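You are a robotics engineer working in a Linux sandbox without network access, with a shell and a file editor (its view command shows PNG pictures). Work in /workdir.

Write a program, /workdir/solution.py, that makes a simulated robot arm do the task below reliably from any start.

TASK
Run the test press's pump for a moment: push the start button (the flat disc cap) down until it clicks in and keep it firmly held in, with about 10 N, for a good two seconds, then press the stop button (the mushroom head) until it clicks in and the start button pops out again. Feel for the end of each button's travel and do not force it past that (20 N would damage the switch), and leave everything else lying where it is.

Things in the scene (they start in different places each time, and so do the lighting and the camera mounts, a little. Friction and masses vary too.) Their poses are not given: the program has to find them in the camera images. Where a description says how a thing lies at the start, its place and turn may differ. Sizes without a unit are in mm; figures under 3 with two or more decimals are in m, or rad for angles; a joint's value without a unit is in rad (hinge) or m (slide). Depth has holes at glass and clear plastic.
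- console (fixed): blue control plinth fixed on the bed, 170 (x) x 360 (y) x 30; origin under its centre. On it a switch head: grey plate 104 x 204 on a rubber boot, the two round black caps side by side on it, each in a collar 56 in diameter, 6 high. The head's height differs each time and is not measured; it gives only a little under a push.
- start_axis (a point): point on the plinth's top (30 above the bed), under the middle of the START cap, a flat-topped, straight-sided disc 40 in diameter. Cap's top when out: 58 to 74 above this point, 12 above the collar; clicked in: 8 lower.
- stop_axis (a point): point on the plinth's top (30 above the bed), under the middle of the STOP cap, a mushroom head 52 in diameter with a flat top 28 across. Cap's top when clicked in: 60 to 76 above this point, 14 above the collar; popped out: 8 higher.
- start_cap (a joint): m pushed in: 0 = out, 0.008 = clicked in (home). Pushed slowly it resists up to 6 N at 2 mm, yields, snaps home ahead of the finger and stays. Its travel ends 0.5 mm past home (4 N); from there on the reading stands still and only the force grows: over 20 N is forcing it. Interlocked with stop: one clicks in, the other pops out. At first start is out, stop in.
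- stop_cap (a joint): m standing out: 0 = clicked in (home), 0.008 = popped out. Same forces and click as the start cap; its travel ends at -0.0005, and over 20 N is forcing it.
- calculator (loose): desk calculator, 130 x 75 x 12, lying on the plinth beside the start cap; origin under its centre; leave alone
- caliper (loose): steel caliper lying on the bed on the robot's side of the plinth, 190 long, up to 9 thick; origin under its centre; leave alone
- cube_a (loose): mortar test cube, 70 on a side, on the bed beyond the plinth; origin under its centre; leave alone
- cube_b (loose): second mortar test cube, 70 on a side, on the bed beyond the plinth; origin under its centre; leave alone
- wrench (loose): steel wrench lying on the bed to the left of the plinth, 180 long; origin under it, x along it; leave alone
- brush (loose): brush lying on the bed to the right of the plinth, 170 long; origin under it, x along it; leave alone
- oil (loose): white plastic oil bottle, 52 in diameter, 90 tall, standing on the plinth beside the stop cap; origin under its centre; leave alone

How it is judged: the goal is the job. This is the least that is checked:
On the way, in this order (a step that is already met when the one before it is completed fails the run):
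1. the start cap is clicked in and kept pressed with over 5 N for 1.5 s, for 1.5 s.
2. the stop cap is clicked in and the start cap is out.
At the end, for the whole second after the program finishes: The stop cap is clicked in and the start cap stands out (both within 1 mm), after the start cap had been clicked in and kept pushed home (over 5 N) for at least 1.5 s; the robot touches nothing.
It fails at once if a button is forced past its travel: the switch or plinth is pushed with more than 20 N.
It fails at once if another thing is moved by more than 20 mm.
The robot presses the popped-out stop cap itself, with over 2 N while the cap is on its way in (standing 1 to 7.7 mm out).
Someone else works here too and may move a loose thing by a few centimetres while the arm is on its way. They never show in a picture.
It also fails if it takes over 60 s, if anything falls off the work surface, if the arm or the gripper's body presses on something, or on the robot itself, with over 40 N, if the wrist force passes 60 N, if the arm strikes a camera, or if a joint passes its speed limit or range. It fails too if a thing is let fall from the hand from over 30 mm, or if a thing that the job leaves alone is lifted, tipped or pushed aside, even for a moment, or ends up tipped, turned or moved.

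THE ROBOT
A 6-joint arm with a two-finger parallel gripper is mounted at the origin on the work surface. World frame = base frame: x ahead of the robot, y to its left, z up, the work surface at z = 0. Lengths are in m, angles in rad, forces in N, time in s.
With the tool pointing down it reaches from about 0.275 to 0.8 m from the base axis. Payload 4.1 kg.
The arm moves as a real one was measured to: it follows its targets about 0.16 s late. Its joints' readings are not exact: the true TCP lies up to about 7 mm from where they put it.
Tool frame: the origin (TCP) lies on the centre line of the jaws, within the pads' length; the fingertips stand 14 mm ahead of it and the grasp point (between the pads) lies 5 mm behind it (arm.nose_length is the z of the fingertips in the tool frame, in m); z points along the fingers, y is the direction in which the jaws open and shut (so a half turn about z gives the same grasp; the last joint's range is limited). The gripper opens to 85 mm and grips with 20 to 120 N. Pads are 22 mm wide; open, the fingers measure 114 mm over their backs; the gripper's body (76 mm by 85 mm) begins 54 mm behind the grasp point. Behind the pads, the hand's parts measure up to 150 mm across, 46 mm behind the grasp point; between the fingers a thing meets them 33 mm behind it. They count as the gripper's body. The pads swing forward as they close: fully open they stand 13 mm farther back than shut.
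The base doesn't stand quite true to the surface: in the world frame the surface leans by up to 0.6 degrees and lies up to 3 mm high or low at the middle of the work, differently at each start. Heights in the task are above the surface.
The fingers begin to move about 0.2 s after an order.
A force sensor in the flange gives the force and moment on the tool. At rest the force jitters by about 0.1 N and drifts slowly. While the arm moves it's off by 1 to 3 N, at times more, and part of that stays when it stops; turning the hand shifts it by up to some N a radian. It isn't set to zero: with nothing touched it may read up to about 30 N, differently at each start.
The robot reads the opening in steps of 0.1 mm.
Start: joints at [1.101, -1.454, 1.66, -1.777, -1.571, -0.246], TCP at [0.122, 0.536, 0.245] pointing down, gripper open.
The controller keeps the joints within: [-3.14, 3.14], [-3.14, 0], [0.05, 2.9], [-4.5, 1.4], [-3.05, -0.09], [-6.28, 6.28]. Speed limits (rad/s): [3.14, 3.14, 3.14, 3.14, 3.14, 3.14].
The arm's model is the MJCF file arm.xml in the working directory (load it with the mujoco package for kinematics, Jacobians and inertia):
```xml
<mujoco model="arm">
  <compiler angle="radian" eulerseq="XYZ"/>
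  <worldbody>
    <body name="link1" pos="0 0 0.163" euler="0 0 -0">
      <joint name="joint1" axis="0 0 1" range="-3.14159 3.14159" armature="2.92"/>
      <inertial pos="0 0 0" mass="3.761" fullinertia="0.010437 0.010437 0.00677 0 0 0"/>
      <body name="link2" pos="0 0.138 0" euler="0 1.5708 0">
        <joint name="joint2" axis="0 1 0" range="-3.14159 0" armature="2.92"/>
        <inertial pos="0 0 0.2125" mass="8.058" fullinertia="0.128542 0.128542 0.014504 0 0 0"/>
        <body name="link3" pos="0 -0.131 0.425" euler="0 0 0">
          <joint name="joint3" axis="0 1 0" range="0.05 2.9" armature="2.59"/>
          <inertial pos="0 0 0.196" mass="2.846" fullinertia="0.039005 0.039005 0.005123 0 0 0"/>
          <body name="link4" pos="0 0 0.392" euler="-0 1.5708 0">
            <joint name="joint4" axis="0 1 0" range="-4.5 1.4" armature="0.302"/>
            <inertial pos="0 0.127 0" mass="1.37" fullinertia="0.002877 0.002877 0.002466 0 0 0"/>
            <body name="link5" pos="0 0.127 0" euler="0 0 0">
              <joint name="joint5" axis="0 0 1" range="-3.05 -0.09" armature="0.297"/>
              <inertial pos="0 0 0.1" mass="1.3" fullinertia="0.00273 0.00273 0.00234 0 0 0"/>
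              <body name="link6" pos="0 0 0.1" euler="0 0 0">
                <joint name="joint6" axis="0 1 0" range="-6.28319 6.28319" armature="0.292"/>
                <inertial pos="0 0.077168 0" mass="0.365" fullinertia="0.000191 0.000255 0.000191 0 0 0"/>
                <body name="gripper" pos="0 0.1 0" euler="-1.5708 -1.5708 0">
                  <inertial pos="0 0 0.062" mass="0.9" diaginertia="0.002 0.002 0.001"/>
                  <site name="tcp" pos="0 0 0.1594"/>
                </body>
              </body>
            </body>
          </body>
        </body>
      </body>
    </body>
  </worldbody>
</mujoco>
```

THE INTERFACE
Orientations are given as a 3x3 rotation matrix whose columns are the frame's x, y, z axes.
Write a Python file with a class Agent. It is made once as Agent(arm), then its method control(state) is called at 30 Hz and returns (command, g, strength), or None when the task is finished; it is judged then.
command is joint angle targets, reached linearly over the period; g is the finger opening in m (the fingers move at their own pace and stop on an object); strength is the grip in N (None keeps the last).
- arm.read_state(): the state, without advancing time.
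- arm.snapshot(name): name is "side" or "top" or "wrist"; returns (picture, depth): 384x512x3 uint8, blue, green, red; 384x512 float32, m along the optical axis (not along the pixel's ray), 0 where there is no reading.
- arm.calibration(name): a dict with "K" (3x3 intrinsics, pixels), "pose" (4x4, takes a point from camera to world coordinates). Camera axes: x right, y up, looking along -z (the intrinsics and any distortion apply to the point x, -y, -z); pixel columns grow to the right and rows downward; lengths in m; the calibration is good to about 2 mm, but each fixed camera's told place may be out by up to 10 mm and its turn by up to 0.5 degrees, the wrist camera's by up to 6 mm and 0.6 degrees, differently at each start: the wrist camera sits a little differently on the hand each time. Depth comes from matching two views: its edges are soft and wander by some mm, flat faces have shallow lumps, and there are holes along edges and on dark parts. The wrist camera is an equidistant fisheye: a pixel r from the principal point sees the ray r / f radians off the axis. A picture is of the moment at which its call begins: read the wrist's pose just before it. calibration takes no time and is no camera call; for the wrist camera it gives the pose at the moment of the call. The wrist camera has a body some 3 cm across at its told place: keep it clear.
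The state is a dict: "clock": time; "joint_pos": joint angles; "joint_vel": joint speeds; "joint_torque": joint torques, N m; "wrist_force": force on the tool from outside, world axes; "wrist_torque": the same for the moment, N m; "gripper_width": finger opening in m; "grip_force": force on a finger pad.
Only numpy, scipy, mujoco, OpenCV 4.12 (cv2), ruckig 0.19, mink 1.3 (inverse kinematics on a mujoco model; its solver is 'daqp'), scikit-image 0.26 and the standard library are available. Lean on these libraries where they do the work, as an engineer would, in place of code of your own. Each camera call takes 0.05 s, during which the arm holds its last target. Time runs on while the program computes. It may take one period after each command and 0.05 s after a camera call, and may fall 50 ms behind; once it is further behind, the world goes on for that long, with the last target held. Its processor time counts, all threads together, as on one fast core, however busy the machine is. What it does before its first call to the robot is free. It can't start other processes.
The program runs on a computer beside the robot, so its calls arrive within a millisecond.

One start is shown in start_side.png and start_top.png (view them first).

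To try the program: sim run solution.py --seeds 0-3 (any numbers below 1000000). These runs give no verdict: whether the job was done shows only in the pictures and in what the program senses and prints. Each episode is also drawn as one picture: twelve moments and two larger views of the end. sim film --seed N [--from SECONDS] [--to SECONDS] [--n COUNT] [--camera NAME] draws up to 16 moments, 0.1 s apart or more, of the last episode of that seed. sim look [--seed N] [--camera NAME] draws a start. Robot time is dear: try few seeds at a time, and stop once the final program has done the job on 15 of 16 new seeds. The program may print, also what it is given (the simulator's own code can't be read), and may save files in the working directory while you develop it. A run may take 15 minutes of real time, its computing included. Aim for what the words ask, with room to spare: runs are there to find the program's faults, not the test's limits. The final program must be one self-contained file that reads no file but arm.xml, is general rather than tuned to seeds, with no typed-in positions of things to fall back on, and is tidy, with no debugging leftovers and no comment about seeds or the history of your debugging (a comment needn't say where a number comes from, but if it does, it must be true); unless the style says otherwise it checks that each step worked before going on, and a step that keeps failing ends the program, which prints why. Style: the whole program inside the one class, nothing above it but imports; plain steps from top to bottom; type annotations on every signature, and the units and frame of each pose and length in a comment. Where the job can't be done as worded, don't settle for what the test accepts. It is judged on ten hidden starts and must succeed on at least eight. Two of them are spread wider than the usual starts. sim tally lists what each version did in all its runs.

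View /workdir/start_side.png

View /workdir/start_top.png

```bash
cd /workdir; ls -la; sim --help; sim run --help; sim look --help; nproc
```

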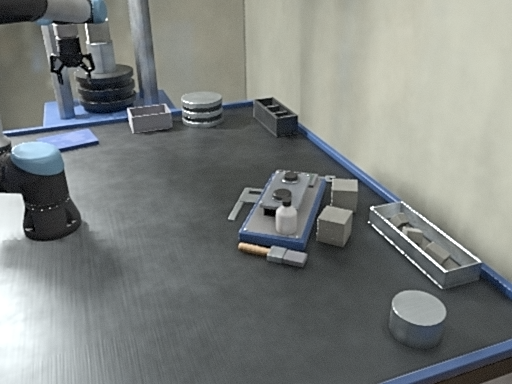

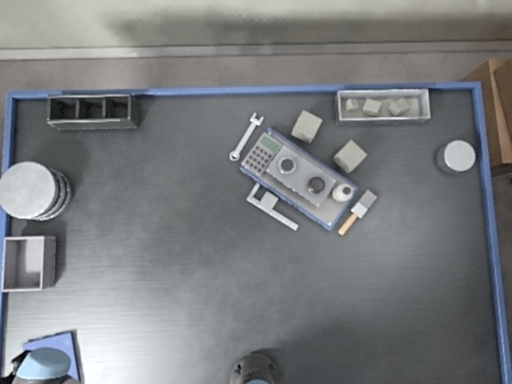

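```text
total 536
drwxr-xr-x  3 agent agent   4096 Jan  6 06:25 .
drwxr-xr-x 23 root  root    4096 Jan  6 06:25 ..
-rw-r--r--  1 agent agent   1908 Jan  1  1970 arm.xml
drwxr-xr-x  2 agent agent   4096 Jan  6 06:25 pics
-rw-r--r--  1 agent agent 276278 Jan  1  1970 start_side.png
-rw-r--r--  1 agent agent 252423 Jan  1  1970 start_top.png
usage: sim [-h] {run,look,film,tally} ...

positional arguments:
  {run,look,film,tally}

options:
  -h, --help            show this help message and exit
usage: sim run [-h] [--seeds SEEDS] [--film] program

positional arguments:
  program

options:
  -h, --help     show this help message and exit
  --seeds SEEDS
  --film
usage: sim look [-h] [--seed SEED] [--camera CAMERA]

options:
  -h, --help       show this help message and exit
  --seed SEED
  --camera CAMERA
4
```

```bash
cd /workdir; mkdir -p dev; cat > dev/grab.py <<'E'
import numpy as np, pickle, time, os
class Agent:
    def __init__(s, arm): s.arm=arm
    def control(s, st):
        d={'st':st}
        for n in ['top','side','wrist']:
            d[n]=(s.arm.calibration(n),)+tuple(s.arm.snapshot(n))
        k=len([f for f in os.listdir('dev') if f.startswith('g_')])
        pickle.dump(d,open(f'dev/g_{k}_{int(abs(d["top"][0]["pose"][0,3])*1e6)}.pk','wb'))
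        print(st, [a for a in dir(s.arm) if a[0]!='_'], s.arm.nose_length)
        for n in ['top','side','wrist']: print(n,d[n][0])
        return None
E
sim run dev/grab.py --seeds 0-3; ls dev pics
```

```text
seed 0: ran (1.45 s)
  peaks (forces smoothed over 0.04 s; joint_speed as a share of its limit): {'wrist_N': 0.02, 'joint_speed': 0.0}
  printed:
    {'clock': 0.0, 'joint_pos': array([ 1.100904, -1.4535  ,  1.660008, -1.777296, -1.5708  , -0.246108]), 'joint_vel': array([ 5.74800162e-04, -7.84955983e-04, -1.91508774e-03, -5.85870171e-04,
           -1.89396171e-03,  1.18828976e-05]), 'joint_torque': array([ 2.88604991e-02, -2.81575239e+01, -2.26337966e+01, -2.54487782e+00,
           -7.86342980e-03,  1.47270903e-02]), 'wrist_force': array([  6.03341375,  11.0508024 , -18.47530072]), 'wrist_torque': array([ 0.29344408, -0.36596811, -0.12193353]), 'grip_force': 0.0, 'gripper_width': 0.085384} ['IKError', 'calibration', 'nose_length', 'read_state', 'snapshot'] 0.014
    top {'K': array([[367.37700774,   0.        , 258.42520048],
           [  0.        , 367.37700774, 192.30014286],
           [  0.        ,   0.        ,   1.        ]]), 'pose': array([[-0.01017927,  0.99316017, -0.11631531,  0.44779134],
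           [-0.9999406 , -0.01056345, -0.00268686, -0.02273082],
           [-0.00389718,  0.11628105,  0.9932087 ,  1.19511441],
           [ 0.        ,  0.        ,  0.        ,  1.        ]])}
    side {'K': array([[489.27546989,   0.        , 250.92071842],
           [  0.        , 489.27546989, 177.21265546],
           [  0.        ,   0.        ,   1.        ]]), 'pose': array([[ 0.94341859,  0.14095603, -0.30015457,  0.1408903 ],
           [-0.33159058,  0.40921973, -0.85005111, -1.25818395],
           [ 0.00300934,  0.90148245,  0.43280519,  0.68961745],
           [ 0.        ,  0.        ,  0.        ,  1.        ]])}
    wrist {'K': array([[297.31863964,   0.        , 259.13402141],
           [  0.        , 297.31863964, 188.33835479],
           [  0.        ,   0.        ,   1.        ]]), 'pose': array([[ 0.97511667,  0.21222779,  0.06408471,  0.11443625],
           [-0.22168839,  0.93519151,  0.27617222,  0.61191125],
           [-0.00132006, -0.28350697,  0.95896927,  0.37355666],
           [ 0.        ,  0.        ,  0.        ,  1.        ]])}
seed 1: ran (1.45 s)
  peaks (forces smoothed over 0.04 s; joint_speed as a share of its limit): {'wrist_N': 0.02, 'joint_speed': 0.0}
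  printed:
    {'clock': 0.0, 'joint_pos': array([ 1.100904, -1.4535  ,  1.659996, -1.777296, -1.5708  , -0.246096]), 'joint_vel': array([-0.0002924 ,  0.00032992, -0.00118916, -0.00018024,  0.00223354,
            0.00189924]), 'joint_torque': array([-2.38407553e-01, -2.78513458e+01, -2.26686130e+01, -2.55408414e+00,
            2.54057890e-02,  3.42402948e-02]), 'wrist_force': array([  1.49496189, -10.92392858,  -4.77459841]), 'wrist_torque': array([-0.11536811,  0.03748035, -0.1047938 ]), 'grip_force': 0.0, 'gripper_width': 0.085384} ['IKError', 'calibration', 'nose_length', 'read_state', 'snapshot'] 0.014
    top {'K': array([[367.37700774,   0.        , 258.42520048],
           [  0.        , 367.37700774, 192.30014286],
           [  0.        ,   0.        ,   1.        ]]), 'pose': array([[-0.01994736,  0.99283466, -0.11781954,  0.43516189],
           [-0.99978762, -0.02041844, -0.00279252, -0.00333242],
           [-0.0051782 ,  0.11773881,  0.9930311 ,  1.21140262],
           [ 0.        ,  0.        ,  0.        ,  1.        ]])}
    side {'K': array([[489.27546989,   0.        , 250.92071842],
           [  0.        , 489.27546989, 177.21265546],
           [  0.        ,   0.        ,   1.        ]]), 'pose': array([[ 0.93686701,  0.18556372, -0.29638878,  0.14633736],
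           [-0.34807807,  0.41368558, -0.84125258, -1.24002378],
           [-0.03349419,  0.89130822,  0.45215904,  0.71280009],
           [ 0.        ,  0.        ,  0.        ,  1.        ]])}
    wrist {'K': array([[297.31863964,   0.        , 259.13402141],
           [  0.        , 297.31863964, 188.33835479],
           [  0.        ,   0.        ,   1.        ]]), 'pose': array([[ 0.97511671,  0.21222763,  0.0640846 ,  0.11443425],
           [-0.22168821,  0.93519153,  0.27617231,  0.61191198],
           [-0.00131998, -0.28350703,  0.95896925,  0.37355842],
           [ 0.        ,  0.        ,  0.        ,  1.        ]])}
seed 2: ran (1.45 s)
  peaks (forces smoothed over 0.04 s; joint_speed as a share of its limit): {'wrist_N': 0.03, 'joint_speed': 0.0}
  printed:
    {'clock': 0.0, 'joint_pos': array([ 1.100904, -1.4535  ,  1.659996, -1.777296, -1.5708  , -0.246096]), 'joint_vel': array([-0.00073878, -0.00057221,  0.00182973, -0.00010436,  0.0014827 ,
           -0.00171582]), 'joint_torque': array([ 9.49067183e-02, -2.83188147e+01, -2.26214719e+01, -2.54220259e+00,
           -2.78207501e-03, -2.63335936e-02]), 'wrist_force': array([ -0.45597899,  -3.84297135, -15.95849411]), 'wrist_torque': array([ 0.10476373,  0.23122928, -0.05712671]), 'grip_force': 0.0, 'gripper_width': 0.085384} ['IKError', 'calibration', 'nose_length', 'read_state', 'snapshot'] 0.014
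    top {'K': array([[367.37700774,   0.        , 258.42520048],
           [  0.        , 367.37700774, 192.30014286],
           [  0.        ,   0.        ,   1.        ]]), 'pose': array([[ 0.01383729,  0.99207357, -0.12489424,  0.43792237],
           [-0.99973036,  0.01605596,  0.01677527,  0.0025835 ],
           [ 0.0186476 ,  0.12462844,  0.99202824,  1.21941593],
           [ 0.        ,  0.        ,  0.        ,  1.        ]])}
    side {'K': array([[489.27546989,   0.        , 250.92071842],
           [  0.        , 489.27546989, 177.21265546],
           [  0.        ,   0.        ,   1.        ]]), 'pose': array([[ 0.93879625,  0.1454054 , -0.3122801 ,  0.13655574],
           [-0.34424523,  0.42896852, -0.83515342, -1.23905491],
           [ 0.01252252,  0.89153984,  0.45276915,  0.72128958],
           [ 0.        ,  0.        ,  0.        ,  1.        ]])}
    wrist {'K': array([[297.31863964,   0.        , 259.13402141],
           [  0.        , 297.31863964, 188.33835479],
           [  0.        ,   0.        ,   1.        ]]), 'pose': array([[ 0.97511673,  0.21222754,  0.06408462,  0.11443089],
           [-0.22168812,  0.93519152,  0.2761724 ,  0.61190963],
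           [-0.00132001, -0.28350713,  0.95896922,  0.37356045],
           [ 0.        ,  0.        ,  0.        ,  1.        ]])}
seed 3: ran (1.45 s)
  peaks (forces smoothed over 0.04 s; joint_speed as a share of its limit): {'wrist_N': 0.02, 'joint_speed': 0.0}
  printed:
    {'clock': 0.0, 'joint_pos': array([ 1.100904, -1.4535  ,  1.659996, -1.777296, -1.5708  , -0.246096]), 'joint_vel': array([-0.00129394,  0.00093496, -0.00022509,  0.00142801, -0.00083276,
           -0.00062327]), 'joint_torque': array([ 3.19969930e-01, -2.83736820e+01, -2.26303243e+01, -2.50082086e+00,
            2.94585668e-02, -5.23663053e-03]), 'wrist_force': array([5.33426983, 0.24616702, 1.02086597]), 'wrist_torque': array([ 0.00238649, -0.07030358, -0.03296764]), 'grip_force': 0.0, 'gripper_width': 0.085384} ['IKError', 'calibration', 'nose_length', 'read_state', 'snapshot'] 0.014
    top {'K': array([[367.37700774,   0.        , 258.42520048],
           [  0.        , 367.37700774, 192.30014286],
           [  0.        ,   0.        ,   1.        ]]), 'pose': array([[ 0.02355743,  0.99460128, -0.10106112,  0.44053978],
           [-0.99968718,  0.02258639, -0.01074204, -0.00901018],
           [-0.00840144,  0.10128256,  0.99482222,  1.2166191 ],
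           [ 0.        ,  0.        ,  0.        ,  1.        ]])}
    side {'K': array([[489.27546989,   0.        , 250.92071842],
           [  0.        , 489.27546989, 177.21265546],
           [  0.        ,   0.        ,   1.        ]]), 'pose': array([[ 0.93874707,  0.13244528, -0.31813864,  0.11337019],
           [-0.34395344,  0.4169395 , -0.84134267, -1.22862635],
           [ 0.02121269,  0.89923284,  0.43695574,  0.68601794],
           [ 0.        ,  0.        ,  0.        ,  1.        ]])}
    wrist {'K': array([[297.31863964,   0.        , 259.13402141],
           [  0.        , 297.31863964, 188.33835479],
           [  0.        ,   0.        ,   1.        ]]), 'pose': array([[ 0.97511668,  0.21222772,  0.06408469,  0.11443468],
           [-0.22168832,  0.93519151,  0.27617229,  0.61191117],
           [-0.00132004, -0.28350704,  0.95896925,  0.3735578 ],
           [ 0.        ,  0.        ,  0.        ,  1.        ]])}
4 run
dev:
g_0_440539.pk
g_1_447791.pk
g_2_437922.pk
g_3_435161.pk
grab.py

pics:
```

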